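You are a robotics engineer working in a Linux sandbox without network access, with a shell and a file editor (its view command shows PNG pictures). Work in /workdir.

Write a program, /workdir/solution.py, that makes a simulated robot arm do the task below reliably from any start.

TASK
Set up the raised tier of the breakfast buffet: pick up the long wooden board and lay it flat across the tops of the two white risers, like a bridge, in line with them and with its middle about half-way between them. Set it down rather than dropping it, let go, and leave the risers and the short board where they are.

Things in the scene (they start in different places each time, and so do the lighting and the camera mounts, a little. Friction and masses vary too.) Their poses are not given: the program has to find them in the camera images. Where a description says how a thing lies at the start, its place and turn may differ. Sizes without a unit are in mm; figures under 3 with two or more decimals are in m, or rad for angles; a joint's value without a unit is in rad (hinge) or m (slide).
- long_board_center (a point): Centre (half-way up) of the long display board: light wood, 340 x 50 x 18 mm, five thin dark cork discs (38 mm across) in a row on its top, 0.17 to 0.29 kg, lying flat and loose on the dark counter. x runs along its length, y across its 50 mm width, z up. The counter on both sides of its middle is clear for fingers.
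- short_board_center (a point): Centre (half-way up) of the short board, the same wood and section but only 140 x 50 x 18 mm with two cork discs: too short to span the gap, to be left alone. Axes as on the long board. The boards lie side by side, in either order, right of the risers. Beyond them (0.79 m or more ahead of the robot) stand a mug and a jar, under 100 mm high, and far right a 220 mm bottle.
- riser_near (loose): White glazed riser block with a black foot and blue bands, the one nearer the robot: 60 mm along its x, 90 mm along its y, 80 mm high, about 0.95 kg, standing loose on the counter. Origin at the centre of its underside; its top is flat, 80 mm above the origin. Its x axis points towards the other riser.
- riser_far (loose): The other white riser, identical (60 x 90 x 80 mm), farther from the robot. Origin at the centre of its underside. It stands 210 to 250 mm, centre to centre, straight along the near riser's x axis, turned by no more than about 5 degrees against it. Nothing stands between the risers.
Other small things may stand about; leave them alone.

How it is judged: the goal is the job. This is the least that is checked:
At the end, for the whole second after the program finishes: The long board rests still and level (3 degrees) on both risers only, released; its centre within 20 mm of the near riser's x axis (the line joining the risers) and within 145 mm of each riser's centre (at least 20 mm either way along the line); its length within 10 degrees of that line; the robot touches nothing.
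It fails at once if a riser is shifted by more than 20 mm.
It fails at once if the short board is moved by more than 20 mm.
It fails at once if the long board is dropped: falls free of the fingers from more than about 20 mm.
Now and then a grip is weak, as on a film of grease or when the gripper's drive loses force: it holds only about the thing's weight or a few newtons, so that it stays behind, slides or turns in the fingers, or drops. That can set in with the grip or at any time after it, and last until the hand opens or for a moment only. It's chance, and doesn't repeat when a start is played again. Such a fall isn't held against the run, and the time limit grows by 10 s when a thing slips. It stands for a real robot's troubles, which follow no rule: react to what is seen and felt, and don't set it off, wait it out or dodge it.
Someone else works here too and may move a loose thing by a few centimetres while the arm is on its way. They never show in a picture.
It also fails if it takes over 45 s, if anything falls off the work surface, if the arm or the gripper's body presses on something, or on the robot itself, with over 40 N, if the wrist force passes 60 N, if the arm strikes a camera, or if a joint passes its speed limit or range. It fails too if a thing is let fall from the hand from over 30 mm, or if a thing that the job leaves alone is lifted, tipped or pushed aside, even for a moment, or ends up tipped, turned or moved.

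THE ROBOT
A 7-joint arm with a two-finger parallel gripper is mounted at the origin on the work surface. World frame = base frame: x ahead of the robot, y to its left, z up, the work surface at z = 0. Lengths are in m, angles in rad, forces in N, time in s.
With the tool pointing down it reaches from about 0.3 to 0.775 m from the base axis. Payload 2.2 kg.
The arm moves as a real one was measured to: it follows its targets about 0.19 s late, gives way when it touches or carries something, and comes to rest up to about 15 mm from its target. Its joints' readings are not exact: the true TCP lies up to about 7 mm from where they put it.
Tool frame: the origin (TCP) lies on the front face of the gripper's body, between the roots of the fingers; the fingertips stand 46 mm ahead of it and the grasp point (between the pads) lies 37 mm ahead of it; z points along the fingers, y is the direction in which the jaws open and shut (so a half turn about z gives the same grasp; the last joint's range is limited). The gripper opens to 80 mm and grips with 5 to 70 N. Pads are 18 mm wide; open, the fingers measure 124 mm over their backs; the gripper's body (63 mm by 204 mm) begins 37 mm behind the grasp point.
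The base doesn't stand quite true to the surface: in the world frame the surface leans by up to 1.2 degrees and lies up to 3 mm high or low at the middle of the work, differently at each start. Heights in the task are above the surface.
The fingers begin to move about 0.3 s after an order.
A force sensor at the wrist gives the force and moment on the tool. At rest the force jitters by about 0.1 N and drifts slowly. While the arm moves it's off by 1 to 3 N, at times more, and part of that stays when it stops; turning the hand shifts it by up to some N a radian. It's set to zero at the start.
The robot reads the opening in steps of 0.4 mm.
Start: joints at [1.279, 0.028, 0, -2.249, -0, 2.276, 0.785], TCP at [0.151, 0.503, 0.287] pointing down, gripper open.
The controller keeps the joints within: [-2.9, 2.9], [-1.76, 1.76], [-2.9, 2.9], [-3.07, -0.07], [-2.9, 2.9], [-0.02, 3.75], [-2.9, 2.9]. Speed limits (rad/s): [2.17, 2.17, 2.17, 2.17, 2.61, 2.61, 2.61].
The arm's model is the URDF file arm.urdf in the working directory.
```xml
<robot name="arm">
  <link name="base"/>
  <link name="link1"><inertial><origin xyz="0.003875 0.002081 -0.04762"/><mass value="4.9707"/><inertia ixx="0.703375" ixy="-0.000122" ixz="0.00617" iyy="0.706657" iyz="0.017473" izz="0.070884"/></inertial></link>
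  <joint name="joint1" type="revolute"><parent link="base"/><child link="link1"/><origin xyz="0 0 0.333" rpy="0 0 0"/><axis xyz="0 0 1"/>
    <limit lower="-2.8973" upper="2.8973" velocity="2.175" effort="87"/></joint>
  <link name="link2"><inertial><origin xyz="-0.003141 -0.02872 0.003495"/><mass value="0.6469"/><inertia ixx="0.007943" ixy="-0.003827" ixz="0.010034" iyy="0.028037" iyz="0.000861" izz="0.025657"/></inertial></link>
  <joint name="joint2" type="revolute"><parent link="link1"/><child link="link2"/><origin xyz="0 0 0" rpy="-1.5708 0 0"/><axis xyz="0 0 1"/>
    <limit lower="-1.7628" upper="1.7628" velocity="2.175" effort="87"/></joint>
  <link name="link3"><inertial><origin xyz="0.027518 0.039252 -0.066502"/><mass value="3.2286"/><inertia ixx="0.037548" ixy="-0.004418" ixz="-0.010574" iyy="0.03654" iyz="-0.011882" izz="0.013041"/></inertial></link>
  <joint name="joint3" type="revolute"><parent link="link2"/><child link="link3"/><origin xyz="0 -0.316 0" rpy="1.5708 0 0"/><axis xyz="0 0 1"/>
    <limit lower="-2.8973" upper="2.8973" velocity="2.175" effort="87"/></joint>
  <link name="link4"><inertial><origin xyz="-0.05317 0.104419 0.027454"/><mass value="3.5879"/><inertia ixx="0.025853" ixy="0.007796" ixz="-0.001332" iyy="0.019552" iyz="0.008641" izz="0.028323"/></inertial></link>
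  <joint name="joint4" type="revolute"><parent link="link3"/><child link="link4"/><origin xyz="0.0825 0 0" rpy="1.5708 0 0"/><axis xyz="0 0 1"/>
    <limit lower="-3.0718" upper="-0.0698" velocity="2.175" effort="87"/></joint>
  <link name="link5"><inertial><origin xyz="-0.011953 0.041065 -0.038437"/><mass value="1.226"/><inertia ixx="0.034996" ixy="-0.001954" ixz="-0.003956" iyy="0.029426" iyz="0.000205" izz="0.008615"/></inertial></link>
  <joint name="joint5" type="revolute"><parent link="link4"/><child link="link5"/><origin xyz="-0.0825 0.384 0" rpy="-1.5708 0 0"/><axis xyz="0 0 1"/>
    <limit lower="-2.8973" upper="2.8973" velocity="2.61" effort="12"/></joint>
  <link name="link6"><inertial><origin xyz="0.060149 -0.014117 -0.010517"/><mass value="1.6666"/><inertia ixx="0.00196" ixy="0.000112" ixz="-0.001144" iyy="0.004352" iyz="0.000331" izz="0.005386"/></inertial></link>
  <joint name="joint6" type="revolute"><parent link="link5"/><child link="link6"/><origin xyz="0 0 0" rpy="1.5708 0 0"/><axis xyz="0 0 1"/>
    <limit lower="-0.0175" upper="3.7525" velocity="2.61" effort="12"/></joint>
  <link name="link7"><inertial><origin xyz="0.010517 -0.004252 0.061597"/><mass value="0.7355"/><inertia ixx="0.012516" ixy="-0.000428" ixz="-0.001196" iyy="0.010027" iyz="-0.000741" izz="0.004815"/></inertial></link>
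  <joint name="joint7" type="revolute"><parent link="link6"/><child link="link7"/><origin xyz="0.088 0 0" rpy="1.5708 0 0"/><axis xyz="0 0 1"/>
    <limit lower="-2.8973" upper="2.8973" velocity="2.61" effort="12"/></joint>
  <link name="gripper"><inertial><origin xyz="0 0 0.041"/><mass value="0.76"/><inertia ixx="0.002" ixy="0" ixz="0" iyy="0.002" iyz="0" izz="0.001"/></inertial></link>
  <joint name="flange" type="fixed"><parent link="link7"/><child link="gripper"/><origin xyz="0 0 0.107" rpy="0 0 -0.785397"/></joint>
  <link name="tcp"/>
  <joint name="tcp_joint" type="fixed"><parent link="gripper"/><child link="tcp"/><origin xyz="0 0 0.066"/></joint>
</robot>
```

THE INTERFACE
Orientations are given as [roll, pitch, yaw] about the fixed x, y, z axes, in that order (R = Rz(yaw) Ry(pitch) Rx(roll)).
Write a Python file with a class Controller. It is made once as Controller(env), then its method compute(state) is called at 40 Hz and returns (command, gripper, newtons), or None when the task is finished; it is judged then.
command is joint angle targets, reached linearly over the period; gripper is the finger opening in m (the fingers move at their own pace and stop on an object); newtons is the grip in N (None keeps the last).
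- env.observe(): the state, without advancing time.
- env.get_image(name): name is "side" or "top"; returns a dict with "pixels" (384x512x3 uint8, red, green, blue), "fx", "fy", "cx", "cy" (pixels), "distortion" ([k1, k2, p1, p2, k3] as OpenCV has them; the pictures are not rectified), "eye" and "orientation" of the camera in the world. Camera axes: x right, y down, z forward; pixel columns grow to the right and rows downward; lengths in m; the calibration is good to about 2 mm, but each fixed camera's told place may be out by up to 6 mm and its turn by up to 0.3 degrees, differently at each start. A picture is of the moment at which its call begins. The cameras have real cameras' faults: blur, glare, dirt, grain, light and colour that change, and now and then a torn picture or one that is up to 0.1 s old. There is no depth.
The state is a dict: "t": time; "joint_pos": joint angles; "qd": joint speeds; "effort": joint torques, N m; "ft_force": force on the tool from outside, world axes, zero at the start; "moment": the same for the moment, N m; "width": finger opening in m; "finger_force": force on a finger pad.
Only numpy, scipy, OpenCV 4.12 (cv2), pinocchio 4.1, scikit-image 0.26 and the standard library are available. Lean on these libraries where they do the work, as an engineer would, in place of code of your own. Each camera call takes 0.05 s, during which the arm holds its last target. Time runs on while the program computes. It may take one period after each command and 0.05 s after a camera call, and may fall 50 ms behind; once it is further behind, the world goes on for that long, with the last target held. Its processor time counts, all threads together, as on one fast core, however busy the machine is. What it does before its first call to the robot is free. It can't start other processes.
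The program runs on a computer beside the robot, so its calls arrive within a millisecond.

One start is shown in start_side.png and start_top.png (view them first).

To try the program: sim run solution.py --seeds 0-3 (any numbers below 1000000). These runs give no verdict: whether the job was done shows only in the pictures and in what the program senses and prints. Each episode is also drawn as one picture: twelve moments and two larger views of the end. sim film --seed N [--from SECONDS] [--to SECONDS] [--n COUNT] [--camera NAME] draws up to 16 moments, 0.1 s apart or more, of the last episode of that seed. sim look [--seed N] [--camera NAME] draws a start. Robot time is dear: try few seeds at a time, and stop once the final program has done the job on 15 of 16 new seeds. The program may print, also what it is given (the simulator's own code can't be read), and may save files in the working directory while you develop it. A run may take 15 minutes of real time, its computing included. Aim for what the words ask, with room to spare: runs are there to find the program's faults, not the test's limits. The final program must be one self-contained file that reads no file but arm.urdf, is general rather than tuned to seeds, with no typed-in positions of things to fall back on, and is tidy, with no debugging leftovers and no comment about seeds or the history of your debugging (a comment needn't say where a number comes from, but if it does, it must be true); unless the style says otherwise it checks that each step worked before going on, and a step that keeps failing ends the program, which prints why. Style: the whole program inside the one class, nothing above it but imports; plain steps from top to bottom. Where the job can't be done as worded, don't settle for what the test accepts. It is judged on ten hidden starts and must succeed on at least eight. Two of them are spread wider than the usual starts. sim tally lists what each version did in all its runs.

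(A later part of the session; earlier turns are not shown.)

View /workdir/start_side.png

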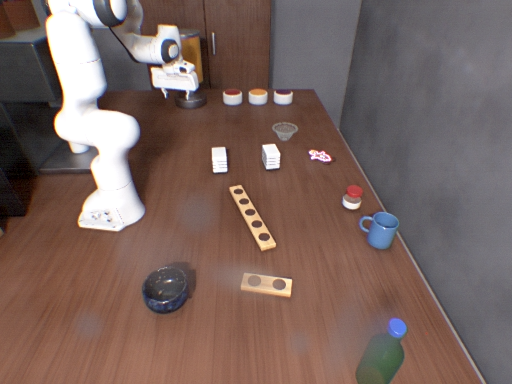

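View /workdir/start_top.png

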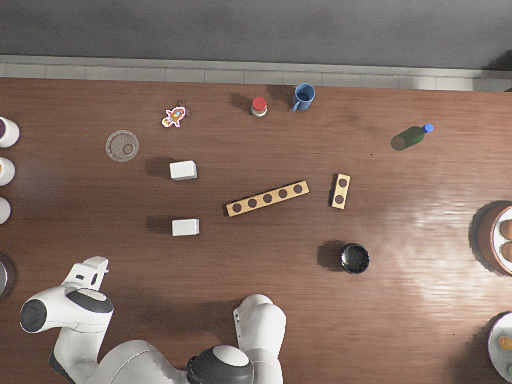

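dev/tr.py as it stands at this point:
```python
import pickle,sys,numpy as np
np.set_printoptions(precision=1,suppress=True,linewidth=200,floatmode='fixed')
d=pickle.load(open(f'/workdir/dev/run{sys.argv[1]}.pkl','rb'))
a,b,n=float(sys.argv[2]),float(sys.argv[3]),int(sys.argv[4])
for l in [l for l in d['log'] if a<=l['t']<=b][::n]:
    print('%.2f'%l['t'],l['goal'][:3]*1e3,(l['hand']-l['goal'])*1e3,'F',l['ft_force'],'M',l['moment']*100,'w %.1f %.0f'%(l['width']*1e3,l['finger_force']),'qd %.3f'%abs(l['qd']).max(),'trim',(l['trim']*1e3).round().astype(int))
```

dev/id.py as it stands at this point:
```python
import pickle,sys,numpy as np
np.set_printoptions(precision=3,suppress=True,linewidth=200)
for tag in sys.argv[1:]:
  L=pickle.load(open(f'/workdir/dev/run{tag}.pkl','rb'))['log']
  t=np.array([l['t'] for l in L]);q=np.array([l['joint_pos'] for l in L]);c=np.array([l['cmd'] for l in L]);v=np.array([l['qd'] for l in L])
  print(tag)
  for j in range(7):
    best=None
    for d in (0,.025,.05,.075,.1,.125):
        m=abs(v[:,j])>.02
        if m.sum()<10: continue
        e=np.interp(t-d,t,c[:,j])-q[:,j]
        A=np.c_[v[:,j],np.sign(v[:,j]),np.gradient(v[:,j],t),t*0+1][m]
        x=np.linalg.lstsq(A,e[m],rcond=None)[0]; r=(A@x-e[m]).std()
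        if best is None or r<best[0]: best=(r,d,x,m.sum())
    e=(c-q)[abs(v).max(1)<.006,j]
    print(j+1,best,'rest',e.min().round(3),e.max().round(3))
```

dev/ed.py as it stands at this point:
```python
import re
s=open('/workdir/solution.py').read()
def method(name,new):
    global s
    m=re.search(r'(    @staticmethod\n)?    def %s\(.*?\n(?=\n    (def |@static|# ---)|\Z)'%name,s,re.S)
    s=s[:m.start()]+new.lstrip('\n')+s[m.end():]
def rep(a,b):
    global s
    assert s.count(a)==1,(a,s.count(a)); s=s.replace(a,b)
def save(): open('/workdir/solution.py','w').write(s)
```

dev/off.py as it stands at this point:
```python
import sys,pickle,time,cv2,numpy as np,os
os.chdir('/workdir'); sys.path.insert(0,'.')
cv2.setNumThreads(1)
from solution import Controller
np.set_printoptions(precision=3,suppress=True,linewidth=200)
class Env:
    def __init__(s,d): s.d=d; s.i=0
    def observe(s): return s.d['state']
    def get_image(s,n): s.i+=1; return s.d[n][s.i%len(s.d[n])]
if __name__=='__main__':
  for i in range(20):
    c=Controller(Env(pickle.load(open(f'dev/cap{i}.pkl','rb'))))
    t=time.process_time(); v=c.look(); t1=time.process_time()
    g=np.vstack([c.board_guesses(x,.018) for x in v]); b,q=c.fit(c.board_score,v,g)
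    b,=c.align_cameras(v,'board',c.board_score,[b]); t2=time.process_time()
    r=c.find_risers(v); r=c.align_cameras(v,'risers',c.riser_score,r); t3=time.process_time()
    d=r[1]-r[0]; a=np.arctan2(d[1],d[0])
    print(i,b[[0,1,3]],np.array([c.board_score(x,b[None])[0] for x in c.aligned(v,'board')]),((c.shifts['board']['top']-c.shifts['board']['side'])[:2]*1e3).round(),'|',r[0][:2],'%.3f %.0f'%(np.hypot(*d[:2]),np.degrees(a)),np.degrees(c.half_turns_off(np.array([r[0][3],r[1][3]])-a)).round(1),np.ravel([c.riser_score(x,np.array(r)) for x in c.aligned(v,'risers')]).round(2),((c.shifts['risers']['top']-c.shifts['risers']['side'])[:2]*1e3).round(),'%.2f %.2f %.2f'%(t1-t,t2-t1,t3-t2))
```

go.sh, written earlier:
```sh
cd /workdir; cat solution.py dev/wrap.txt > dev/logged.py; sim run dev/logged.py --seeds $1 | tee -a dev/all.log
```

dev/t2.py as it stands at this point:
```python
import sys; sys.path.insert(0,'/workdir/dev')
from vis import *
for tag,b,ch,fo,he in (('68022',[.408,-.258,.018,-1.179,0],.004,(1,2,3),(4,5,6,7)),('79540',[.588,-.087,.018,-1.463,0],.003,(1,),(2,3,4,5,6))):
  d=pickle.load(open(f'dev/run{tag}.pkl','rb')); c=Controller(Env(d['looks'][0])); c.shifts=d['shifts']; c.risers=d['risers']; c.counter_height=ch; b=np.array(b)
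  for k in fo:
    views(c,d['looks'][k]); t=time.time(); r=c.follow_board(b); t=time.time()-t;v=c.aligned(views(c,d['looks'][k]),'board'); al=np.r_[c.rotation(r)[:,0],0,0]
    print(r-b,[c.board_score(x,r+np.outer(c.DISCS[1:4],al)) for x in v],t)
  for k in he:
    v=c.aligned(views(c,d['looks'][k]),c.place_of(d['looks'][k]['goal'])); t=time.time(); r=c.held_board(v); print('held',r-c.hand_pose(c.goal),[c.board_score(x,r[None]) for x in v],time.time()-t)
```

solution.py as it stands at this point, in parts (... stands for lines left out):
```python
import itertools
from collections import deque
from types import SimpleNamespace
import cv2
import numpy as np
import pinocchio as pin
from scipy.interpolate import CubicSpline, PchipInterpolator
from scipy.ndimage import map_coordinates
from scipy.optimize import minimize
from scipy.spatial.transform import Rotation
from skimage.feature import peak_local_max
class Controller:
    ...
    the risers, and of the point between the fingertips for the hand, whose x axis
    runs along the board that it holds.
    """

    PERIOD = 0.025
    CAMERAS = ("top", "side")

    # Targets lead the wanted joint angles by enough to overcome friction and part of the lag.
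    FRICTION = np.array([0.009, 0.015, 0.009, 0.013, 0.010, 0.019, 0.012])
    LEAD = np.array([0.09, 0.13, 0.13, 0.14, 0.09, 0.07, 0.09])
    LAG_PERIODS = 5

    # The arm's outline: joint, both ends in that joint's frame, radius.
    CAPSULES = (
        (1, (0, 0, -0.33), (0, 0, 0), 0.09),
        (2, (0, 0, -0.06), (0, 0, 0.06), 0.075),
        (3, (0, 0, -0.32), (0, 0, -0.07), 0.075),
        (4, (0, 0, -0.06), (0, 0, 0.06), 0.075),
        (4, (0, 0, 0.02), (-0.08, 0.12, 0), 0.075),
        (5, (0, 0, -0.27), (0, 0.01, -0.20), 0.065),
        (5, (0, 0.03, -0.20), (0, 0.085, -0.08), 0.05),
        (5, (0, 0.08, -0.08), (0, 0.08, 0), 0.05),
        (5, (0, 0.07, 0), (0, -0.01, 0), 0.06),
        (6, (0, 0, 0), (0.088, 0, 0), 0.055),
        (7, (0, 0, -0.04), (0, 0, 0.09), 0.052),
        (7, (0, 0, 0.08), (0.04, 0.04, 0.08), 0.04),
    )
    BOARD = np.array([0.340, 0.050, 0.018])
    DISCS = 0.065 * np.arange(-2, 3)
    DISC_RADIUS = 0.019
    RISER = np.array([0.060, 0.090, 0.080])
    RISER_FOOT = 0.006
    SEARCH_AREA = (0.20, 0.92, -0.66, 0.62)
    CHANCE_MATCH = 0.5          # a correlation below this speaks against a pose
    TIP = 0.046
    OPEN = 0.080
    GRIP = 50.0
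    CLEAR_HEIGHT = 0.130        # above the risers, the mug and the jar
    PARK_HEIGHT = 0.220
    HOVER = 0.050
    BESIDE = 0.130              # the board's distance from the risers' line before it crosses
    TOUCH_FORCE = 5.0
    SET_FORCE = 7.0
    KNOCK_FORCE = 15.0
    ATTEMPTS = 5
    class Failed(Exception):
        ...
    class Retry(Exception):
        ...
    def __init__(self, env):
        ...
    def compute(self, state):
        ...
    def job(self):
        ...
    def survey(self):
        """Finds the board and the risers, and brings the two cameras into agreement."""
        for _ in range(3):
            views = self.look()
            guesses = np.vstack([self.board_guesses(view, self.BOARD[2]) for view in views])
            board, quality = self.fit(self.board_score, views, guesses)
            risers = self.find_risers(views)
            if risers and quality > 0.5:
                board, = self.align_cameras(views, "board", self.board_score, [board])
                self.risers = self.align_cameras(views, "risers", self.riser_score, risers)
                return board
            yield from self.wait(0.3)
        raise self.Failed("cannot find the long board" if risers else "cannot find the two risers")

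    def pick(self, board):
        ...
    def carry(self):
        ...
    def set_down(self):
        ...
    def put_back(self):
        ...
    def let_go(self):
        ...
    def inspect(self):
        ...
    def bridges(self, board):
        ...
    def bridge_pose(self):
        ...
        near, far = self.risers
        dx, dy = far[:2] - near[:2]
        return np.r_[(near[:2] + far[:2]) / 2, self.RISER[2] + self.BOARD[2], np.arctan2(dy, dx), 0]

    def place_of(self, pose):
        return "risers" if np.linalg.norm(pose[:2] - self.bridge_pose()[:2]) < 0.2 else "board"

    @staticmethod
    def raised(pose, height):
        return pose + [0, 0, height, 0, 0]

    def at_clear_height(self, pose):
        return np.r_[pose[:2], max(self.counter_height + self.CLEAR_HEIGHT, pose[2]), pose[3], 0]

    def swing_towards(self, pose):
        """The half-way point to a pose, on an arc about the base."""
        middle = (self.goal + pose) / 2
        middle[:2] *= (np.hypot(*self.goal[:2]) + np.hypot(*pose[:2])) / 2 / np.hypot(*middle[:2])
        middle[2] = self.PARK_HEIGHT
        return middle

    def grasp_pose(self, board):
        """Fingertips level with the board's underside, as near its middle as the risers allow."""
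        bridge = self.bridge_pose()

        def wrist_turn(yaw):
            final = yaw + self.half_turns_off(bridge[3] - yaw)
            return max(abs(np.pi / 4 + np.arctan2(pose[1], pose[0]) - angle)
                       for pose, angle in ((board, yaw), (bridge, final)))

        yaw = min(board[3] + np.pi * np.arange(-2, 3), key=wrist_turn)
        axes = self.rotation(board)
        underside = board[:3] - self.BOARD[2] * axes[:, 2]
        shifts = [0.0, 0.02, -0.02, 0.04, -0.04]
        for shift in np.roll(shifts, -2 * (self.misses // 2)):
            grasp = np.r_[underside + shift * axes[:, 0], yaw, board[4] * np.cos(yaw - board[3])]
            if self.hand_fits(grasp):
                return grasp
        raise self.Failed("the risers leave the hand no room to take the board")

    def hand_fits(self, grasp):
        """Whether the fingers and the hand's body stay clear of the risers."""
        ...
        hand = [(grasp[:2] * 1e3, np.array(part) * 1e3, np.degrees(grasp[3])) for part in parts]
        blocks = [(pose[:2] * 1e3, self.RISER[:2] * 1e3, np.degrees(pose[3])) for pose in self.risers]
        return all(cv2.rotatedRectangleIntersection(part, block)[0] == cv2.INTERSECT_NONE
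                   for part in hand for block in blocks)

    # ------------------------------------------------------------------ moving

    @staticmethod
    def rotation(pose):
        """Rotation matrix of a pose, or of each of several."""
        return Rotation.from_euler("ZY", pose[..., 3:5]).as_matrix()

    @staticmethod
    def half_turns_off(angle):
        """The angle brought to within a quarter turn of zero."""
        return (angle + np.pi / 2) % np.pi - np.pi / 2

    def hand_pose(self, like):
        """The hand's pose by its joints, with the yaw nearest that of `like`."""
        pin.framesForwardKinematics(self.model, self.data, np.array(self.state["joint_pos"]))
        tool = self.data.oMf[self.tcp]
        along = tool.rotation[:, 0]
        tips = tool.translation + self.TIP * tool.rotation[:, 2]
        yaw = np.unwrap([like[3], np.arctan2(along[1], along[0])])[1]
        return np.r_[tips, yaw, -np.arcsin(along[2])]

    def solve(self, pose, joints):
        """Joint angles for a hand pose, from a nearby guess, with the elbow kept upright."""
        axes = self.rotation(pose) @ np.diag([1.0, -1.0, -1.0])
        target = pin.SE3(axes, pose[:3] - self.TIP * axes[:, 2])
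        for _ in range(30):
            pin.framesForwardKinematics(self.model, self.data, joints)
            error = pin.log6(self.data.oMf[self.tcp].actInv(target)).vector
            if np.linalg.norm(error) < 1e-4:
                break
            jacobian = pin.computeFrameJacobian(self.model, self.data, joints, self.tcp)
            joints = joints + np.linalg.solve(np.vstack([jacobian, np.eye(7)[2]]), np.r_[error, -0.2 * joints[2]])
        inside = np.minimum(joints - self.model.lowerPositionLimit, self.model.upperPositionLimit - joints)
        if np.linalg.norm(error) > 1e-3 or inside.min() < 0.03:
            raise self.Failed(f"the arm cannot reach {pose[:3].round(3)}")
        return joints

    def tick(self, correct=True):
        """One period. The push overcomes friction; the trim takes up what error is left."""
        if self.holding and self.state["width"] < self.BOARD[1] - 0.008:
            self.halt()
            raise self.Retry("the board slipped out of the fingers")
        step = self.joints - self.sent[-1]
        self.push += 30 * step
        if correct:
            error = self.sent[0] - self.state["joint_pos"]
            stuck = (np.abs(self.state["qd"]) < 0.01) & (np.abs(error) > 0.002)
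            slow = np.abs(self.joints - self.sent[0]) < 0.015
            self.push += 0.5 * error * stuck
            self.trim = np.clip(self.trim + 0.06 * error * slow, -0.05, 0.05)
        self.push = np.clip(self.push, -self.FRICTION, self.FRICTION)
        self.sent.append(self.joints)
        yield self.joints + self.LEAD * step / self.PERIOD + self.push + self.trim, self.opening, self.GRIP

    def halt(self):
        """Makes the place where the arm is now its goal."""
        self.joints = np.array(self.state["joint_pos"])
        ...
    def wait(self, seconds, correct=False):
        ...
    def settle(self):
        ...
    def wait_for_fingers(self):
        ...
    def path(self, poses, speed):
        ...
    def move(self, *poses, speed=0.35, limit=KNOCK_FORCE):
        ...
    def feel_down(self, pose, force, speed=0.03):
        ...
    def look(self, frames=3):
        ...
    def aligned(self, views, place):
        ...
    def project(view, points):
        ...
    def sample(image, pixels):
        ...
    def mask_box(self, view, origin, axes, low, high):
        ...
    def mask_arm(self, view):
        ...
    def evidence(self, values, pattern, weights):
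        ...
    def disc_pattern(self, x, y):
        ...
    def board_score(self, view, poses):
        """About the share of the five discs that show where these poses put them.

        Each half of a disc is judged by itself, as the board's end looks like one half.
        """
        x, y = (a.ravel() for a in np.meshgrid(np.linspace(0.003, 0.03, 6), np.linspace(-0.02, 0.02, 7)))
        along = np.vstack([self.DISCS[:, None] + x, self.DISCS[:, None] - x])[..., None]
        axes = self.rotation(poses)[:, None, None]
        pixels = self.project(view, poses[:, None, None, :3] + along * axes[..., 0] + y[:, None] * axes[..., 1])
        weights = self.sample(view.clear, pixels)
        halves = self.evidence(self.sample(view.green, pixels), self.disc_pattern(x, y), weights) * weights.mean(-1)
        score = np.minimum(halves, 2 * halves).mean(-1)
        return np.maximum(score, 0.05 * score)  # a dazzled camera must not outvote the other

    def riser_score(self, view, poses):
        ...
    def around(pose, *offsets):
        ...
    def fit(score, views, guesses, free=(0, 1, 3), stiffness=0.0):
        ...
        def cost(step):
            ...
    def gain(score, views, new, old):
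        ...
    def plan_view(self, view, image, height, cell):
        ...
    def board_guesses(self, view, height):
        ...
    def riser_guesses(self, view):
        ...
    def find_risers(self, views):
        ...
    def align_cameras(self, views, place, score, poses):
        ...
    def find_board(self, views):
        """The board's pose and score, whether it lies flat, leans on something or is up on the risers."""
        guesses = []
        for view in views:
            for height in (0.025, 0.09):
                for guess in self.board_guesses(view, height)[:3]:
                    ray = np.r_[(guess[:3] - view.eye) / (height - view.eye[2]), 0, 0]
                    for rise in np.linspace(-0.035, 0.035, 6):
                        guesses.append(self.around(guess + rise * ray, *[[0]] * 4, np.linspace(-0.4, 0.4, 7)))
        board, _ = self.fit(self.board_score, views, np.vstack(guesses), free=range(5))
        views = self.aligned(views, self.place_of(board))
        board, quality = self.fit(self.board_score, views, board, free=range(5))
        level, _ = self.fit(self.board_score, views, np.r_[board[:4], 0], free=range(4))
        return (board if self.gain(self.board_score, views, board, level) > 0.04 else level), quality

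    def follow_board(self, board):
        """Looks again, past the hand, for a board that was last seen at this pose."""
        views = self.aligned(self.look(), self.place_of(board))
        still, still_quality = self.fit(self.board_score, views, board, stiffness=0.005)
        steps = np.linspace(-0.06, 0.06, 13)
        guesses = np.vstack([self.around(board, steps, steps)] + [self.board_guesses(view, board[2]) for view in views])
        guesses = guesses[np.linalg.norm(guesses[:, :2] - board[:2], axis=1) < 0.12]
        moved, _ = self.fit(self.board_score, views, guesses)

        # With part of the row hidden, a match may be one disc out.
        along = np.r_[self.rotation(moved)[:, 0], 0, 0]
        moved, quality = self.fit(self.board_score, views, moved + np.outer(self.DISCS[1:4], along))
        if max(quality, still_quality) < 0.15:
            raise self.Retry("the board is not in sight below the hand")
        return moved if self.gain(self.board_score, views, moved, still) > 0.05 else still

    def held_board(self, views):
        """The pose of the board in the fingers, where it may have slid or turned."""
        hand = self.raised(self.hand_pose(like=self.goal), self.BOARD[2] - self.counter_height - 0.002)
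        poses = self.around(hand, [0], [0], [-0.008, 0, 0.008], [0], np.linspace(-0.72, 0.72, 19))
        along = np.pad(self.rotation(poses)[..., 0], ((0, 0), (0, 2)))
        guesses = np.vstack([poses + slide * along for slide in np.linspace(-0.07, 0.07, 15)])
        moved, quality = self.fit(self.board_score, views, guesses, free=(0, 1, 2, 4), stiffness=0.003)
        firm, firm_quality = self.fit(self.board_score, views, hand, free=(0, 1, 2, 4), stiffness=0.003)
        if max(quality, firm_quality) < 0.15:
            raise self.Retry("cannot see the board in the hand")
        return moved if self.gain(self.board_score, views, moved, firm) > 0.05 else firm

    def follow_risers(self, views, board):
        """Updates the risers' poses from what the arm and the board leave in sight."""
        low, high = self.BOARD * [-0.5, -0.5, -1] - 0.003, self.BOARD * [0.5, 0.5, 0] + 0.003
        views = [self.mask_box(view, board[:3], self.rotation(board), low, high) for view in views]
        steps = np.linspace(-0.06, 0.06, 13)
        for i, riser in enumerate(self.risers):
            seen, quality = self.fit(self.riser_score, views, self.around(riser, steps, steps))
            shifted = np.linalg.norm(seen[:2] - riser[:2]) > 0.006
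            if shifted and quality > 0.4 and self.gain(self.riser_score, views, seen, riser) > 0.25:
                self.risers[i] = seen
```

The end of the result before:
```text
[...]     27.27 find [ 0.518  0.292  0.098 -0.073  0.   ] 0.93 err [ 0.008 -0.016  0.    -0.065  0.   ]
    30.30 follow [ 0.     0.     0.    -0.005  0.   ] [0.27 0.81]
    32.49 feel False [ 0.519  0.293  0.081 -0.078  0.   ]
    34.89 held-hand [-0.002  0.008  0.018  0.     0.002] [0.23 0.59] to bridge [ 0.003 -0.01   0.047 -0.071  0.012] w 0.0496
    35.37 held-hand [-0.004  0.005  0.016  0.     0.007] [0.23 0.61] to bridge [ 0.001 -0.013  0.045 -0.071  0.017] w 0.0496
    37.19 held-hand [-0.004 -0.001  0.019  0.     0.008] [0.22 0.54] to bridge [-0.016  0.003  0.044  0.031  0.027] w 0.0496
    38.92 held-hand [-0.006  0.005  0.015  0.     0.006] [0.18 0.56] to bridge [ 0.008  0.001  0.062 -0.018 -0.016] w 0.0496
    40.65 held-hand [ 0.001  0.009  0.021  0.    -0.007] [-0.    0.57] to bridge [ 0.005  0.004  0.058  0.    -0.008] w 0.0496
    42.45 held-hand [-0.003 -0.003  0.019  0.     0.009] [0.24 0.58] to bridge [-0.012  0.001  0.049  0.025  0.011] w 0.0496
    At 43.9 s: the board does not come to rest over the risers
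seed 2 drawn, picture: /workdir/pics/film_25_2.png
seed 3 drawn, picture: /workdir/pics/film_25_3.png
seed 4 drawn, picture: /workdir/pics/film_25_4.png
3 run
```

```bash
cd /workdir; python3 dev/tr.py 57392 16.4 22 3 | sed 's/ F .*qd/ qd/'; python3 - <<'E'
import pickle,numpy as np
np.set_printoptions(precision=0,suppress=True,linewidth=200,floatmode='fixed')
L=pickle.load(open('/workdir/dev/run57392.pkl','rb'))['log']
for l in [l for l in L if 19<l['t']<22.5][::2]: print('%.2f'%l['t'],'q',(l['joint_pos']-L[700]['joint_pos'])*1e3,'cmd-q',(l['cmd']-l['joint_pos'])*1e3,'qd',l['qd']*1e3)
E
python3 dev/id.py 57392 4252 9606
```

```text
Traceback (most recent call last):
  File "/workdir/dev/tr.py", line 3, in <module>
    d=pickle.load(open(f'/workdir/dev/run{sys.argv[1]}.pkl','rb'))
                  ~~~~^^^^^^^^^^^^^^^^^^^^^^^^^^^^^^^^^^^^^^^^^^^
FileNotFoundError: [Errno 2] No such file or directory: '/workdir/dev/run57392.pkl'
Traceback (most recent call last):
  File "<stdin>", line 3, in <module>
FileNotFoundError: [Errno 2] No such file or directory: '/workdir/dev/run57392.pkl'
Traceback (most recent call last):
  File "/workdir/dev/id.py", line 4, in <module>
    L=pickle.load(open(f'/workdir/dev/run{tag}.pkl','rb'))['log']
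                  ~~~~^^^^^^^^^^^^^^^^^^^^^^^^^^^^^^^^^^^
FileNotFoundError: [Errno 2] No such file or directory: '/workdir/dev/run57392.pkl'
```

```bash
cd /workdir; sed -i "s/if r is None: pickle/if r is None or (st['t']>44 and len(s.log)%30==0): pickle/" dev/wrap.txt; python3 dev/tr.py 9606 15.2 21 3 | sed 's/ F .*qd/ qd/'; python3 - <<'E'
import pickle,numpy as np
np.set_printoptions(precision=0,suppress=True,linewidth=200,floatmode='fixed')
L=pickle.load(open('/workdir/dev/run9606.pkl','rb'))['log']
for l in [l for l in L if 16.5<l['t']<20][::2]: print('%.2f'%l['t'],'q',((l['joint_pos']-L[640]['joint_pos'])*1e3).astype(int),'cmd-q',((l['cmd']-l['joint_pos'])*1e3).astype(int),'qd',(l['qd']*1e3).astype(int))
E
python3 dev/id.py 9606
```

```text
15.43 [513.4 116.7 130.8] [ -2.5 -12.9  -1.8 -28.4  12.2] qd 0.002 trim [ -4 -20  -4 -10   0  -7   6]
15.51 [513.2 117.9 130.8] [ -2.5 -13.9  -1.8 -27.9  12.2] qd 0.016 trim [ -1 -19  -2  -9   0  -5   5]
15.58 [512.8 121.2 130.8] [ -2.5 -13.8  -1.6 -21.7  11.8] qd 0.075 trim [  1 -18  -1  -7   0  -4   3]
15.66 [512.1 127.4 130.8] [ -1.7 -12.5  -0.3  -8.4   8.8] qd 0.139 trim [  2 -17  -1  -6   0  -2   3]
15.73 [511.0 136.4 130.8] [ -0.9 -12.4   0.9   4.1   5.5] qd 0.195 trim [  2 -17  -2  -5   0  -1   3]
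15.81 [509.6 148.0 130.7] [ -0.7 -13.8   1.5  11.5   3.6] qd 0.245 trim [  2 -15  -3  -5   0   0   3]
15.88 [507.9 161.6 130.7] [ -0.7 -16.1   1.5  15.1   2.7] qd 0.290 trim [  2 -14  -4  -4   0   1   3]
15.96 [506.2 176.4 130.6] [ -0.5 -18.2   1.3  16.5   1.4] qd 0.332 trim [  2 -13  -6  -4   0   2   3]
16.03 [504.3 191.5 130.5] [ -0.0 -19.6   1.2  14.5  -0.7] qd 0.397 trim [  2 -12  -7  -4   0   2   3]
16.11 [502.6 206.0 130.5] [  1.0 -20.8   1.0   8.7  -3.6] qd 0.384 trim [  2 -11  -9  -4   0   1   3]
16.18 [501.0 219.0 130.4] [  2.2 -21.1   0.8   3.9  -6.6] qd 0.350 trim [  2 -11 -10  -4  -1   0   3]
16.26 [499.7 229.8 130.4] [  2.7 -19.3   0.2   0.9  -7.4] qd 0.320 trim [  2 -10 -10  -4  -1  -2   3]
16.33 [498.7 237.9 130.4] [  2.5 -15.8  -0.5  -0.9  -6.3] qd 0.278 trim [  2 -10 -11  -4  -1  -4   3]
16.41 [498.1 243.1 130.3] [  1.6 -11.1  -1.4  -1.7  -4.0] qd 0.222 trim [  2 -10 -10  -3  -1  -6   3]
16.48 [497.8 245.6 130.3] [ 0.5 -6.5 -2.4 -2.1 -1.1] qd 0.151 trim [  2 -11 -10  -3  -1  -7   3]
16.56 [497.7 246.2 130.3] [-0.4 -3.1 -3.3 -2.3  1.6] qd 0.075 trim [  2 -12  -9  -2  -1  -9   3]
16.63 [497.7 246.2 130.3] [-0.8 -2.0 -3.9 -2.8  3.7] qd 0.024 trim [  1 -13  -9  -2  -1  -9   2]
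16.71 [497.7 246.2 130.3] [-0.6 -3.1 -4.1 -4.5  4.9] qd 0.039 trim [  1 -14  -8  -1  -1 -10   2]
16.78 [497.7 246.2 130.3] [ 0.3 -4.6 -4.0 -7.2  4.4] qd 0.038 trim [  0 -15  -6  -1  -1 -10   2]
16.86 [497.7 246.2 130.3] [ 2.2 -5.3 -2.9 -9.7  1.5] qd 0.057 trim [  0 -16  -4  -1  -1 -11   2]
16.93 [497.7 246.2 130.3] [  5.1  -5.2  -0.5 -11.4  -4.2] qd 0.076 trim [ -1 -17  -2  -2  -1 -11   2]
17.01 [497.7 246.2 130.3] [  8.2  -4.5   3.1 -12.7 -11.7] qd 0.061 trim [ -1 -18   1  -4  -1 -11   2]
17.08 [497.7 246.2 130.3] [ 10.5  -3.9   6.8 -13.5 -18.3] qd 0.064 trim [ -1 -18   3  -6  -1 -12   2]
17.16 [497.7 246.2 130.3] [ 10.4  -2.3   9.3 -11.3 -20.6] qd 0.068 trim [ -1 -17   6  -9  -1 -12   2]
17.23 [497.7 246.2 130.3] [  8.1   0.8   9.9  -5.2 -17.3] qd 0.107 trim [ -1 -15   7 -12  -1 -11   2]
17.31 [497.7 246.2 130.3] [ 3.2  2.5  7.5  0.8 -5.5] qd 0.108 trim [ -2 -14   7 -14  -1  -9   2]
17.38 [497.7 246.2 130.3] [-2.9  2.2  3.2  4.8  7.0] qd 0.154 trim [ -2 -12   7 -15  -1  -7   2]
17.46 [497.7 246.2 130.3] [-8.6  0.5 -2.2  6.4 19.6] qd 0.138 trim [ -2 -11   6 -13  -1  -4   2]
18.02 [497.8 246.1 130.4] [-11.2  -4.5 -12.7  -0.1  29.4] qd 0.002 trim [ -1 -12   4 -10  -2  -3   2]
18.10 [498.3 244.6 131.8] [-11.4  -2.9 -13.8  -0.2  28.1] qd 0.061 trim [  0 -14   3  -6  -2  -3   2]
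18.18 [499.5 241.3 134.5] [ -7.7   1.1 -12.9  -2.6  16.6] qd 0.157 trim [  0 -15   3  -4  -2  -3   2]
18.25 [500.9 237.5 137.8] [-2.2  3.9 -9.0 -6.6  2.0] qd 0.126 trim [  1 -16   3  -3  -2  -4   1]
18.32 [501.9 234.7 140.1] [ 0.6  2.2 -5.2 -9.3 -4.0] qd 0.152 trim [  1 -17   3  -3  -2  -5   1]
18.40 [502.2 233.7 140.9] [  2.9  -2.1  -0.8 -10.9  -5.9] qd 0.128 trim [  2 -17   5  -3  -2  -6   0]
18.48 [502.2 233.7 140.9] [  4.5  -6.0   2.9 -11.7  -6.2] qd 0.083 trim [  2 -17   6  -3  -2  -6   1]
18.55 [502.2 233.7 140.9] [  4.8  -7.5   4.5 -11.2  -5.4] qd 0.034 trim [  4 -15   8  -3  -2  -5   1]
18.62 [502.2 233.7 140.9] [ 3.7 -6.1  4.3 -6.2 -3.6] qd 0.083 trim [  5 -14   9  -4  -2  -4   2]
18.70 [502.2 233.7 140.9] [ 0.6 -1.6  3.5  3.4 -0.6] qd 0.124 trim [  6 -13   9  -4  -2  -3   3]
18.77 [502.2 233.7 140.9] [-4.4  4.4  1.7 16.3  4.4] qd 0.103 trim [  7 -11   7  -3  -2  -2   5]
18.85 [502.2 233.7 140.9] [-9.7  9.6 -1.6 28.5 11.6] qd 0.106 trim [  6 -10   5  -2  -2  -1   6]
18.93 [502.2 233.7 140.9] [-13.3  12.1  -5.5  33.1  18.9] qd 0.083 trim [  4 -10   2   0  -2   0   7]
19.00 [502.2 233.7 140.9] [-14.4  12.2  -8.3  30.2  23.4] qd 0.054 trim [  2 -11  -1   2  -2   1   7]
19.07 [502.2 233.7 140.9] [-11.5   9.2  -8.7  19.7  18.0] qd 0.141 trim [ -1 -13  -3   4  -2   2   7]
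19.15 [502.2 233.7 140.9] [-3.9  3.5 -5.9  3.8  4.5] qd 0.138 trim [ -3 -14  -4   5  -2   0   6]
19.23 [502.2 233.7 140.9] [  5.7  -2.9  -1.2 -13.0  -9.4] qd 0.171 trim [ -4 -16  -2   4  -2  -1   5]
19.30 [502.2 233.7 140.9] [ 14.4  -7.3   4.6 -26.1 -23.0] qd 0.147 trim [ -3 -17   0   1  -2  -3   4]
19.82 [502.2 233.7 140.9] [ 21.3  -5.2  16.8 -27.1 -45.5] qd 0.002 trim [ -1 -17   2  -3  -2  -5   4]
19.90 [502.2 233.7 140.9] [ 20.7  -5.1  16.4 -26.0 -47.6] qd 0.097 trim [  1 -16   4  -9  -3  -7   3]
19.98 [502.2 233.7 140.9] [ 13.3  -3.9  12.0 -14.4 -32.7] qd 0.207 trim [  3 -14   5 -13  -3  -7   3]
20.05 [502.2 233.7 140.9] [  4.3   1.0   5.7   0.1 -15.9] qd 0.121 trim [  5 -13   5 -16  -2  -6   3]
20.12 [502.2 233.7 140.9] [-1.7  4.9 -0.0 10.5 -0.7] qd 0.107 trim [  5 -14   3 -17  -1  -4   3]
20.20 [502.3 234.2 140.7] [-4.4  5.1 -4.0 13.2  9.0] qd 0.081 trim [  5 -15   1 -18   1  -3   2]
20.27 [502.7 236.4 139.8] [-5.8  2.1 -5.9 12.7 13.9] qd 0.046 trim [  5 -17  -1 -18   2  -2   0]
20.35 [503.3 239.6 138.3] [-6.7 -1.3 -5.6 11.6 15.9] qd 0.038 trim [  5 -20  -3 -18   4  -2  -1]
20.43 [503.8 242.3 137.1] [-6.1 -4.4 -4.0  6.9 13.2] qd 0.075 trim [  6 -21  -5 -18   6  -1  -2]
20.50 [504.0 243.3 136.7] [-3.6 -4.5 -1.9  3.0  5.5] qd 0.065 trim [  6 -22  -6 -17   7  -1  -2]
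20.57 [504.0 243.3 136.7] [-1.5 -3.3 -0.1  0.4  0.1] qd 0.054 trim [  7 -21  -6 -15   8  -1  -3]
20.65 [504.0 243.3 136.7] [-0.2 -2.4  1.1 -0.9 -2.7] qd 0.034 trim [  7 -20  -6 -14   9  -1  -3]
16.51 q [ 7 16  0  0  0 22 12] cmd-q [ 18   4 -16  20  -5 -36  23] qd [125  69 -15  82   0 -53 116]
16.56 q [12 19 -1  2  0 19 16] cmd-q [ 12   0 -15  16  -5 -34  17] qd [ 75  49 -17  52   0 -41  65]
16.61 q [14 21 -2  4  0 17 18] cmd-q [  8  -2 -13  14  -5 -32  14] qd [ 31  26 -16  27   0 -30  25]
16.66 q [15 21 -2  5  0 16 19] cmd-q [  6  -7 -12  13  -5 -32  14] qd [  1   5 -19   3   0 -20   0]
16.71 q [15 22 -4  5  0 15 19] cmd-q [  3 -14 -10  13  -5 -31  14] qd [ -1  -1 -38   3   0 -16   1]
16.76 q [15 22 -6  5  0 15 19] cmd-q [  1 -21  -7  13  -5 -31  14] qd [ -1   0 -37   6   0   1   0]
16.81 q [15 22 -8  6  0 15 19] cmd-q [ -1 -28  -4  13  -5 -31  14] qd [  0   0 -35  30   0   1   1]
16.86 q [15 22 -9  8  0 15 19] cmd-q [ -3 -34  -1  10  -5 -31  13] qd [  0   0 -29  57   1   1   0]
16.91 q [ 15  21 -11  12   0  15  19] cmd-q [ -6 -37   1   7  -5 -32  13] qd [  0 -10 -24  74   0  -2   0]
16.96 q [ 15  20 -12  15   0  15  19] cmd-q [ -8 -37   4   2  -5 -32  13] qd [ -2 -30 -13  74   1   2   0]
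17.01 q [ 14  18 -12  19   0  15  19] cmd-q [ -8 -35  20  -2  -5 -32  13] qd [-16 -53   0  60   0   0   0]
17.06 q [ 14  15 -12  21   0  15  19] cmd-q [ -7 -32  25  -6  -5 -32  13] qd [-15 -64  -3  34   3  -9   0]
17.11 q [ 13  12 -12  22   0  14  19] cmd-q [ -7 -29  27 -16  -5 -32  13] qd [ -1 -59  17   9   2 -23   0]
17.16 q [ 13   9 -10  22   0  12  19] cmd-q [ -7 -25  26 -33  -5 -30  13] qd [ -1 -46  67  -1   0 -37   0]
17.21 q [13  8 -5 22  0 10 19] cmd-q [ -7 -23  23 -38  -5 -27  13] qd [  0 -21  91   1  -1 -74  -1]
17.26 q [13  7 -1 22  0  5 19] cmd-q [ -7 -13  19 -39  -5 -21  13] qd [   1    1   87  -40   -1 -119    0]
17.31 q [13  7  2 18  0  0 19] cmd-q [ -7  -4  15 -37  -5 -15  13] qd [  -2    1   71 -107    1  -63    1]
17.36 q [13  7  5 11  0 -1 19] cmd-q [ -7   4  12 -31  -5 -11  13] qd [   0    1   51 -147    0  -23    0]
17.41 q [13  8  7  4  0 -2 19] cmd-q [ -7   9   9 -23  -5   5  13] qd [   0   18   25 -157    0    0    0]
17.46 q [13  9  8 -3  0 -2 19] cmd-q [ -8   8   4 -15  -6  22  13] qd [   0   53    9 -138   -1    0    0]
17.51 q [13 13  8 -9  0 -1 19] cmd-q [-9 -1 -2  2 -6 31 12] qd [ -1  76   1 -90  -1  -1   1]
18.05 q [  8  24   7 -12   0  11  19] cmd-q [ -7 -40  -8  22  -6  -3 -13] qd [-2 -1  0  0  2  1  0]
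18.10 q [  8  24   7 -12   0  12  19] cmd-q [-12 -48 -11  16  -6 -26 -18] qd [ 0  6 -6 21  0 61  0]
18.15 q [ 8 24  6 -8  0 15 19] cmd-q [-18 -57 -10  -4  -6 -35 -25] qd [ -2 -23 -41 129   0  25  -1]
18.20 q [ 7 21  3  0  0 15 19] cmd-q [-23 -62  -8 -11  -6 -41 -31] qd [-16 -78 -65 151  -2  11 -19]
18.25 q [ 6 16  0  4  0 14 16] cmd-q [-26 -62  -4 -16  -6 -45 -33] qd [ -55 -126  -62   67   -1  -57  -70]
18.30 q [ 2  9 -2  6  0 11 12] cmd-q [-24 -56  -1 -18  -6 -44 -31] qd [ -89 -153  -50   -1    0  -90 -101]
18.35 q [-2  2 -4  6  0  5  6] cmd-q [-18 -47   1 -17  -6 -39 -25] qd [-110 -147  -33    0    1 -121 -119]
18.40 q [-8 -4 -5  6  0  0  1] cmd-q [-10 -37   3 -17  -6 -33 -18] qd [-111 -128  -17    0    0 -116 -112]
18.45 q [-13 -10  -6   6   0  -5  -3] cmd-q [ -4 -30   8 -17  -6 -27 -12] qd [-91 -99  -6   1   0 -95 -85]
18.50 q [-16 -14  -6   6   0 -10  -7] cmd-q [  0 -25  18 -17  -6 -22  -8] qd [-48 -59   0   0   0 -64 -50]
18.55 q [-18 -16  -6   6   0 -12  -9] cmd-q [  5 -22  24 -18  -6 -20  -6] qd [ -1 -14   1   1  -1 -34 -28]
18.60 q [-18 -16  -4   6   0 -13 -10] cmd-q [ 14 -14  24 -18  -6 -18  -4] qd [  0   0  54 -10   2 -16 -26]
18.65 q [-18 -16   0   5   0 -13 -11] cmd-q [ 21  -5  20 -17  -6 -11  -2] qd [  1  -1 111 -20   1  -1 -13]
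18.70 q [-17 -16   5   3   0 -14 -11] cmd-q [ 21   3  14 -16  -6  -7   5] qd [ 35   3 124 -37   0 -15   0]
18.75 q [-14 -16  11   1   0 -14 -11] cmd-q [ 19  10   7 -13  -6   0  13] qd [ 85   9  98 -53   0   0   0]
18.80 q [ -9 -15  15  -1   0 -14 -11] cmd-q [ 14  10   2 -10  -6   6  21] qd [111  32  64 -56   0  -2   0]
18.85 q [ -3 -12  17  -4   0 -14 -11] cmd-q [ 8  8 -1 -6 -6 13 24] qd [105  67  31 -43   0  -2   0]
18.90 q [  0  -9  18  -5   0 -14 -10] cmd-q [  2   4 -12  -3  -6  20  24] qd [ 78  83   0 -18   0  -1  42]
18.95 q [  3  -5  18  -5   0 -14  -8] cmd-q [ -1   0 -24   8  -6  25  22] qd [24 75  1  0  0  0 53]
19.00 q [  3  -1  17  -5   0 -14  -5] cmd-q [-18  -3 -26  19  -6  26  20] qd [  1  47 -28  -1  -3  21  54]
19.05 q [  3   0  14  -5   0 -10  -2] cmd-q [-23  -5 -24  26  -6  22  17] qd [   0   15 -110    4   -1  115   46]
19.10 q [ 3  0  7 -4  0 -4  0] cmd-q [-24 -16 -18  26  -6  16  14] qd [ -32    0 -152   57    2  114   32]
19.15 q [0 0 0 0 0 0 0] cmd-q [-22 -26 -10  22  -6  11  11] qd [ -97   -1 -138  124    4   64    1]
19.20 q [-5  0 -6  7  0  2  0] cmd-q [-18 -36  -3  14  -6   7   5] qd [-128   -1 -105  161    0   26    0]
19.25 q [-12   0 -10  15   0   2   0] cmd-q [-11 -40   1   5  -6   0   0] qd [-125  -14  -65  171    1    1    0]
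19.30 q [-17  -1 -12  23   0   2   0] cmd-q [ -5 -39   5  -4  -6 -11  -5] qd [-103  -47  -27  147    0    0    2]
19.35 q [-22  -4 -13  30   0   2   0] cmd-q [  7 -31  12 -27  -5 -26 -10] qd [-68 -75   1 101   2   0  -1]
19.85 q [-24 -16  -7  33   0   2  -1] cmd-q [ 21   0  18 -31   9 -40 -14] qd [0 0 1 1 0 0 1]
19.90 q [-24 -16  -7  33   0   1  -1] cmd-q [ 22  11  22 -13  13 -48 -17] qd [  6  -5  19 -31   0 -96 -50]
19.95 q [-23 -16  -5  29   0  -8  -5] cmd-q [ 13  14  20  -7  17 -46 -17] qd [  32   16   85 -101   -4 -265  -61]
9606
1 (np.float64(0.004502456681427487), 0.125, array([0.091, 0.006, 0.003, 0.002]), np.int64(501)) rest -0.028 0.024
2 (np.float64(0.008857520373494982), 0.125, array([ 0.144,  0.013,  0.009, -0.012]), np.int64(498)) rest -0.082 0.02
3 (np.float64(0.007473724993576274), 0.075, array([ 0.061,  0.007,  0.008, -0.002]), np.int64(283)) rest -0.021 0.019
4 (np.float64(0.011980842100042393), 0.125, array([ 0.172,  0.009,  0.005, -0.009]), np.int64(513)) rest -0.038 0.024
5 (np.float64(0.005890431803823324), 0.125, array([-0.208,  0.026,  0.009, -0.001]), np.int64(23)) rest -0.008 0.026
6 (np.float64(0.006324548595470665), 0.125, array([ 0.067,  0.02 ,  0.004, -0.001]), np.int64(447)) rest -0.052 0.027
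7 (np.float64(0.005258907911295931), 0.125, array([0.096, 0.01 , 0.002, 0.004]), np.int64(305)) rest -0.021 0.03
```

```bash
cd /workdir; cat > dev/js.py <<'E'
import numpy as np
rng=np.random.default_rng(0);N=400
def run(ff,ki,lead,slowth,lag):
    r=np.random.default_rng(1)
    dl=.017*r.uniform(.7,1.3,N); g=r.uniform(-.015,.015,N); b=r.uniform(.11,.17,N); m=.008
    q=g*0;v=q*0;des=q*0;push=q*0;trim=g*.7;H=[des]*lag;C=[q]*4;E=[];V=[]
    for size,T in ((.5,2),(.02,.5),(.15,1.2),(.03,.5),(.07,1.5)):
        D=size*r.uniform(-1,1,N); s0=des
        for t in np.arange(.025,T+.55,.025):
            u=min(t/T,1); new=s0+D*u**3*(10-15*u+6*u*u); st=new-des; des=new
            push=np.clip(push+30*st,-.017*ff,.017*ff)
            trim=trim+ki*(H[-lag]-q)*(abs(des-H[-lag])<slowth); H.append(des)
            C.append(des+lead*st/.025+push+trim)
            for k in range(5):
                f=C[-4]-q-g; fr=dl*np.where(v==0,1.1,1)
                vn=(m*v+.005*f); vn=np.sign(vn)*np.maximum(abs(vn)-.005*fr,0)/(m+.005*b); v=vn;q=q+v*.005
        E.append(np.sqrt(((q-des)**2).mean())*1e3);V.append(abs(v).max())
    return np.round(E,1),np.round(max(V),3)
for ff in (0,.6,.75,.9):
  for ki in (.03,.05,.07):
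    for lead,lag in ((0,9),(.1,5)): print(ff,ki,lead,*run(ff,ki,lead,.015,lag))
E
python3 dev/js.py
```

```text
0 0.03 0 [ 6.8  5.3 10.2  9.1  6.4] 0.04
0 0.03 0.1 [5.4 5.6 7.8 8.7 5.4] 0.033
0 0.05 0 [2.6 7.2 4.6 9.1 3. ] 0.054
0 0.05 0.1 [2.1 7.  3.1 7.7 2.5] 0.054
0 0.07 0 [1.7 7.7 2.6 7.4 2.8] 0.081
0 0.07 0.1 [1.2 6.7 2.7 5.4 2.6] 0.06
0.6 0.03 0 [2.9 4.5 4.3 4.6 2.4] 0.025
0.6 0.03 0.1 [2.7 4.2 3.5 4.2 2. ] 0.022
0.6 0.05 0 [1.3 3.9 2.1 3.5 1. ] 0.037
0.6 0.05 0.1 [1.6 3.4 1.9 2.9 0.9] 0.032
0.6 0.07 0 [1.3 2.8 1.5 2.5 1.4] 0.052
0.6 0.07 0.1 [1.2 2.5 1.8 2.1 1.4] 0.039
0.75 0.03 0 [2.2 3.4 3.  3.2 1.5] 0.02
0.75 0.03 0.1 [2.2 3.2 2.7 3.1 1.3] 0.019
0.75 0.05 0 [1.2 2.7 1.6 2.5 0.7] 0.029
0.75 0.05 0.1 [1.6 2.6 1.9 2.7 0.9] 0.024
0.75 0.07 0 [1.3 1.8 1.5 1.9 1.1] 0.051
0.75 0.07 0.1 [1.3 2.2 2.1 2.8 1.2] 0.044
0.9 0.03 0 [2.  2.6 2.4 2.6 1.1] 0.017
0.9 0.03 0.1 [2.2 3.3 2.8 3.6 1.3] 0.016
0.9 0.05 0 [1.5 2.3 2.1 2.6 0.8] 0.022
0.9 0.05 0.1 [1.8 3.5 3.  4.3 1.1] 0.04
0.9 0.07 0 [1.5 2.1 2.6 2.9 1. ] 0.064
0.9 0.07 0.1 [1.6 3.8 2.8 4.2 1.4] 0.078
```

```bash
cd /workdir/dev; python3 - <<'E'
from ed import *
rep("[0.009, 0.015, 0.009, 0.013, 0.010, 0.019, 0.012]","[0.007, 0.012, 0.007, 0.010, 0.007, 0.015, 0.009]")
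rep("by enough to overcome friction and part of the lag","to make up for most of the friction and part of the lag")
method('tick','''
    def tick(self, correct=True):
        """One period. The push works against friction; the trim takes up what error is left."""
        if self.holding and self.state["width"] < self.BOARD[1] - 0.008:
            self.halt()
            raise self.Retry("the board slipped out of the fingers")
        step = self.joints - self.sent[-1]
        self.push = np.clip(self.push + 30 * step, -self.FRICTION, self.FRICTION)
        if correct:
            error = self.sent[0] - self.state["joint_pos"]
            slow = np.abs(self.joints - self.sent[0]) < 0.015
            self.trim = np.clip(self.trim + 0.045 * error * slow, -0.05, 0.05)
        self.sent.append(self.joints)
        yield self.joints + self.LEAD * step / self.PERIOD + self.push + self.trim, self.opening, self.GRIP
''')
rep("np.r_[error, -0.2 * joints[2]]","np.r_[error, 0]")
rep("with the elbow kept upright","with the third joint kept still")
method('evidence','''
    def evidence(self, values, pattern, weights, faint=0.0):
        """Correlation of grey values with a pattern, less chance, times the share in sight.

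        A patch counts little if its contrast is under `faint` times the best of its pose.
        """
        total = weights.sum(-1, keepdims=True) + 1e-6
        values = values - (weights * values).sum(-1, keepdims=True) / total
        pattern = pattern - (weights * pattern).sum(-1, keepdims=True) / total
        variance = (weights * values ** 2).mean(-1)
        share = weights.mean(-1)
        variance += share * (4.0 + faint ** 2 * variance.max(-1, keepdims=True))
        spread = np.sqrt(variance * (weights * pattern ** 2).mean(-1) + 1e-9)
        correlation = (weights * values * pattern).mean(-1) / spread
        return (correlation - self.CHANCE_MATCH) / (1 - self.CHANCE_MATCH) * share
''')
rep('''        halves = self.evidence(self.sample(view.green, pixels), self.disc_pattern(x, y), weights) * weights.mean(-1)
''','''        halves = self.evidence(self.sample(view.green, pixels), self.disc_pattern(x, y), weights, faint=0.25)
        halves *= weights.mean(-1)
''')
method('fit','''
    @staticmethod
    def fit(score, views, guesses, free=(0, 1, 3), anchor=None):
        """Refines the best guess in its free values; returns the pose and its best score in a view.

        An anchor pose draws it gently, which settles what the views cannot tell apart.
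        """
        unit = np.array([0.004, 0.004, 0.004, 0.04, 0.04])
        directions = np.diag(unit)[list(free)]

        def cost(poses):
            pull = 0 if anchor is None else 0.003 * (((poses - anchor) / unit) ** 2).sum(-1)
            return pull - sum(score(view, poses) for view in views)

        guesses = np.atleast_2d(guesses)
        start = guesses[np.argmin(cost(guesses))]
        result = minimize(lambda step: cost((start + step @ directions)[None])[0], np.zeros(len(free)),
                          method="Nelder-Mead",
                          options={"initial_simplex": np.eye(len(free) + 1, len(free), -1),
                                   "xatol": 0.1, "fatol": 0.003, "maxfev": 150})
        pose = start + result.x @ directions
        return pose, max(score(view, pose[None])[0] for view in views)

    def fit_board(self, views, guesses, free=(0, 1, 3)):
        """Fits the board, then tries it one disc further either way, as the row repeats."""
        board, _ = self.fit(self.board_score, views, guesses, free)
        along = np.r_[self.rotation(board)[:, 0], 0, 0]
        return self.fit(self.board_score, views, board + np.outer(self.DISCS[1:4], along), free)
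''')
rep("board, quality = self.fit(self.board_score, views, guesses)","board, quality = self.fit_board(views, guesses)")
rep("board, _ = self.fit(self.board_score, views, np.vstack(guesses), free=range(5))","board, _ = self.fit_board(views, np.vstack(guesses), free=range(5))")
rep("self.fit(self.board_score, views, board, stiffness=0.005)","self.fit(self.board_score, views, board, anchor=board)")
rep('''        moved, _ = self.fit(self.board_score, views, guesses)

        # With part of the row hidden, a match may be one disc out.
        along = np.r_[self.rotation(moved)[:, 0], 0, 0]
        moved, quality = self.fit(self.board_score, views, moved + np.outer(self.DISCS[1:4], along))
''','''        moved, quality = self.fit_board(views, guesses)
''')
method('held_board','''
    def held_board(self, views):
        """The pose of the board in the fingers, where it may have slid or turned."""
        def fit_near(pose):
            steps = [-0.007, 0, 0.007]
            guesses = self.around(pose, steps, steps, steps)
            return self.fit(self.board_score, views, guesses, free=(0, 1, 2, 4), anchor=pose)

        hand = self.raised(self.hand_pose(like=self.goal), self.BOARD[2] - self.counter_height - 0.002)
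        firm, firm_quality = fit_near(hand)
        turned = self.around(hand, [0], [0], [-0.008, 0, 0.008], [0], np.linspace(-0.72, 0.72, 19))
        along = np.pad(self.rotation(turned)[..., 0], ((0, 0), (0, 2)))
        slid = np.vstack([turned + slide * along for slide in np.linspace(-0.07, 0.07, 15)])
        moved, quality = fit_near(slid[np.argmax(sum(self.board_score(view, slid) for view in views))])
        if max(quality, firm_quality) < 0.15:
            raise self.Retry("cannot see the board in the hand")
        return moved if self.gain(self.board_score, views, moved, firm) > 0.05 else firm
''')
save()
E
cd ..; python3 dev/t2.py;  OMP_NUM_THREADS=1 python3 dev/off.py | cut -c1-60;  sh dev/go.sh 3-4
```

```text
[-0.     0.     0.    -0.003  0.   ] [array([-0.008,  0.012, -0.011]), array([0.292, 0.515, 0.381])] 0.14145708084106445
[0. 0. 0. 0. 0.] [array([0.019, 0.237, 0.063]), array([0.172, 0.347, 0.236])] 0.12584710121154785
[-0.001  0.     0.     0.003  0.   ] [array([-0.009,  0.008, -0.011]), array([0.29 , 0.507, 0.387])] 0.12900280952453613
held [-0.022  0.058  0.005  0.    -0.106] [array([0.188]), array([0.245])] 0.14521145820617676
held [-0.054  0.025  0.014  0.     0.002] [array([0.094]), array([0.487])] 0.1217951774597168
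held [-0.055  0.029  0.012  0.     0.003] [array([0.089]), array([0.507])] 0.12703275680541992
held [-0.056  0.029  0.013  0.     0.003] [array([0.088]), array([0.493])] 0.1316211223602295
[ 0.001 -0.001  0.     0.     0.   ] [array([-0.019,  0.155, -0.001]), array([0.416, 0.599, 0.474])] 0.1283583641052246
held [ 0.002 -0.     0.014  0.     0.   ] [array([0.131]), array([0.439])] 0.12461709976196289
held [-0.003  0.007  0.01   0.    -0.006] [array([0.141]), array([0.574])] 0.13055777549743652
held [-0.003  0.008  0.01   0.    -0.004] [array([0.201]), array([0.52])] 0.13523387908935547
held [-0.003  0.008  0.01   0.    -0.005] [array([0.187]), array([0.54])] 0.129913330078125
held [-0.002  0.008  0.01   0.    -0.004] [array([0.167]), array([0.501])] 0.1407022476196289
0 [ 0.588 -0.087 -1.463] [0.89  0.902] [-7. -2.] | [0.393 0.
1 [ 0.408 -0.258 -1.179] [0.905 0.902] [  5. -13.] | [0.386 
2 [ 0.545 -0.007  0.834] [0.898 0.881] [-3.  2.] | [0.386 0.
3 [ 0.584 -0.368  0.854] [0.896 0.902] [-1.  0.] | [0.404 0.
4 [ 0.58  -0.135 -0.785] [0.875 0.854] [2. 0.] | [0.389 0.30
5 [ 0.354 -0.295 -0.663] [0.856 0.888] [ 0. -8.] | [0.386 0.
6 [ 0.505  0.004 -0.189] [0.904 0.857] [4. 8.] | [0.371 0.31
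7 [ 0.438 -0.385  0.818] [0.864 0.887] [-3. -3.] | [0.438 0.
8 [ 0.461 -0.151 -0.881] [0.906 0.908] [-1. -5.] | [0.382 0.
9 [ 0.538 -0.192  1.501] [0.861 0.886] [-11.  -1.] | [0.427 
10 [ 0.508 -0.18   0.473] [0.913 0.896] [-1.  9.] | [0.369 0
11 [ 0.426 -0.18  -1.166] [0.7   0.872] [7. 0.] | [0.324 0.3
12 [ 0.571 -0.374  0.614] [0.893 0.869] [-4.  6.] | [0.476 0
13 [ 0.532 -0.249  0.213] [0.896 0.903] [-8. -3.] | [0.318 0
14 [ 0.648 -0.222 -0.105] [0.914 0.89 ] [-1. -5.] | [0.354 0
15 [ 0.477 -0.094  0.727] [0.895 0.865] [-2. -9.] | [0.379 0
16 [ 0.587 -0.282 -1.234] [0.908 0.911] [5. 7.] | [0.333 0.2
17 [ 0.566 -0.159  0.818] [0.886 0.89 ] [ 4. -9.] | [0.394 0
18 [ 0.526 -0.252 -1.18 ] [0.876 0.91 ] [-1.  5.] | [0.345 0
19 [ 0.412 -0.35   1.519] [0.726 0.908] [ -3. -12.] | [0.337
seed 3: ran (26.29 s, 1.64 s of it while the program computed)
  peaks (forces smoothed over 0.04 s; joint_speed as a share of its limit): {'wrist_N': 9.89, 'joint_speed': 0.5}; upsets: ['long_board was moved 25 mm at 3.8 s']
  printed:
    tag 57392
    0.30 survey [ 0.584 -0.368  0.018  0.855  0.   ] [ 0.521  0.297  0.098 -0.005  0.   ]
    6.37 follow [-0.013  0.021  0.    -0.002  0.   ] [0.15 0.47]
    8.08 follow [-0.    -0.     0.     0.005  0.   ] [0.15 0.51]
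    10.03 feel True [ 0.57  -0.348 -0.     0.853  0.   ]
    13.31 held-hand [0.006 0.004 0.009 0.    0.024] [0.19 0.4 ] to bridge [ 0.052 -0.64   0.039  0.858  0.025] w 0.0496
    17.07 held-hand [ 0.002  0.001  0.012  0.    -0.01 ] [0.14 0.59] to bridge [ 0.002 -0.13   0.044 -0.001 -0.01 ] w 0.0496
    18.94 held-hand [ 0.001  0.003  0.01   0.    -0.007] [0.21 0.53] to bridge [-0.001  0.001  0.046 -0.005 -0.004] w 0.0496
    21.13 feel True [ 0.522  0.296  0.085 -0.01  -0.011]
    24.71 find [0.525 0.297 0.097 0.018 0.   ] 0.90 err [ 0.003  0.    -0.001  0.023  0.   ]
    The board lies across the risers.
seed 4: ran (23.57 s, 1.48 s of it while the program computed)
  peaks (forces smoothed over 0.04 s; joint_speed as a share of its limit): {'wrist_N': 10.09, 'joint_speed': 0.45}
  printed:
    tag 4252
    0.30 survey [ 0.58  -0.135  0.018 -0.786  0.   ] [ 0.511  0.308  0.098 -0.008  0.   ]
    6.21 follow [-0.    -0.001  0.     0.006  0.   ] [-0.   0.5]
    8.00 feel True [ 0.578 -0.138  0.006 -0.785 -0.   ]
    11.25 held-hand [0.001 0.001 0.011 0.    0.001] [-0.    0.45] to bridge [ 0.066 -0.445  0.047 -0.778  0.007] w 0.0496
    13.97 held-hand [ 0.     0.003  0.013  0.    -0.002] [0.14 0.61] to bridge [ 0.001 -0.128  0.049  0.008 -0.007] w 0.0496
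    16.36 held-hand [-0.002  0.003  0.013  0.     0.003] [0.23 0.53] to bridge [-0.002 -0.001  0.051 -0.     0.005] w 0.0496
    18.44 feel True [ 0.514  0.307  0.086 -0.007 -0.006]
    22.02 find [ 0.513  0.312  0.098 -0.01   0.   ] 0.88 err [ 0.003  0.004  0.    -0.002  0.   ]
    The board lies across the risers.
seed 3 drawn, picture: /workdir/pics/film_27_3.png
seed 4 drawn, picture: /workdir/pics/film_27_4.png
2 run
```

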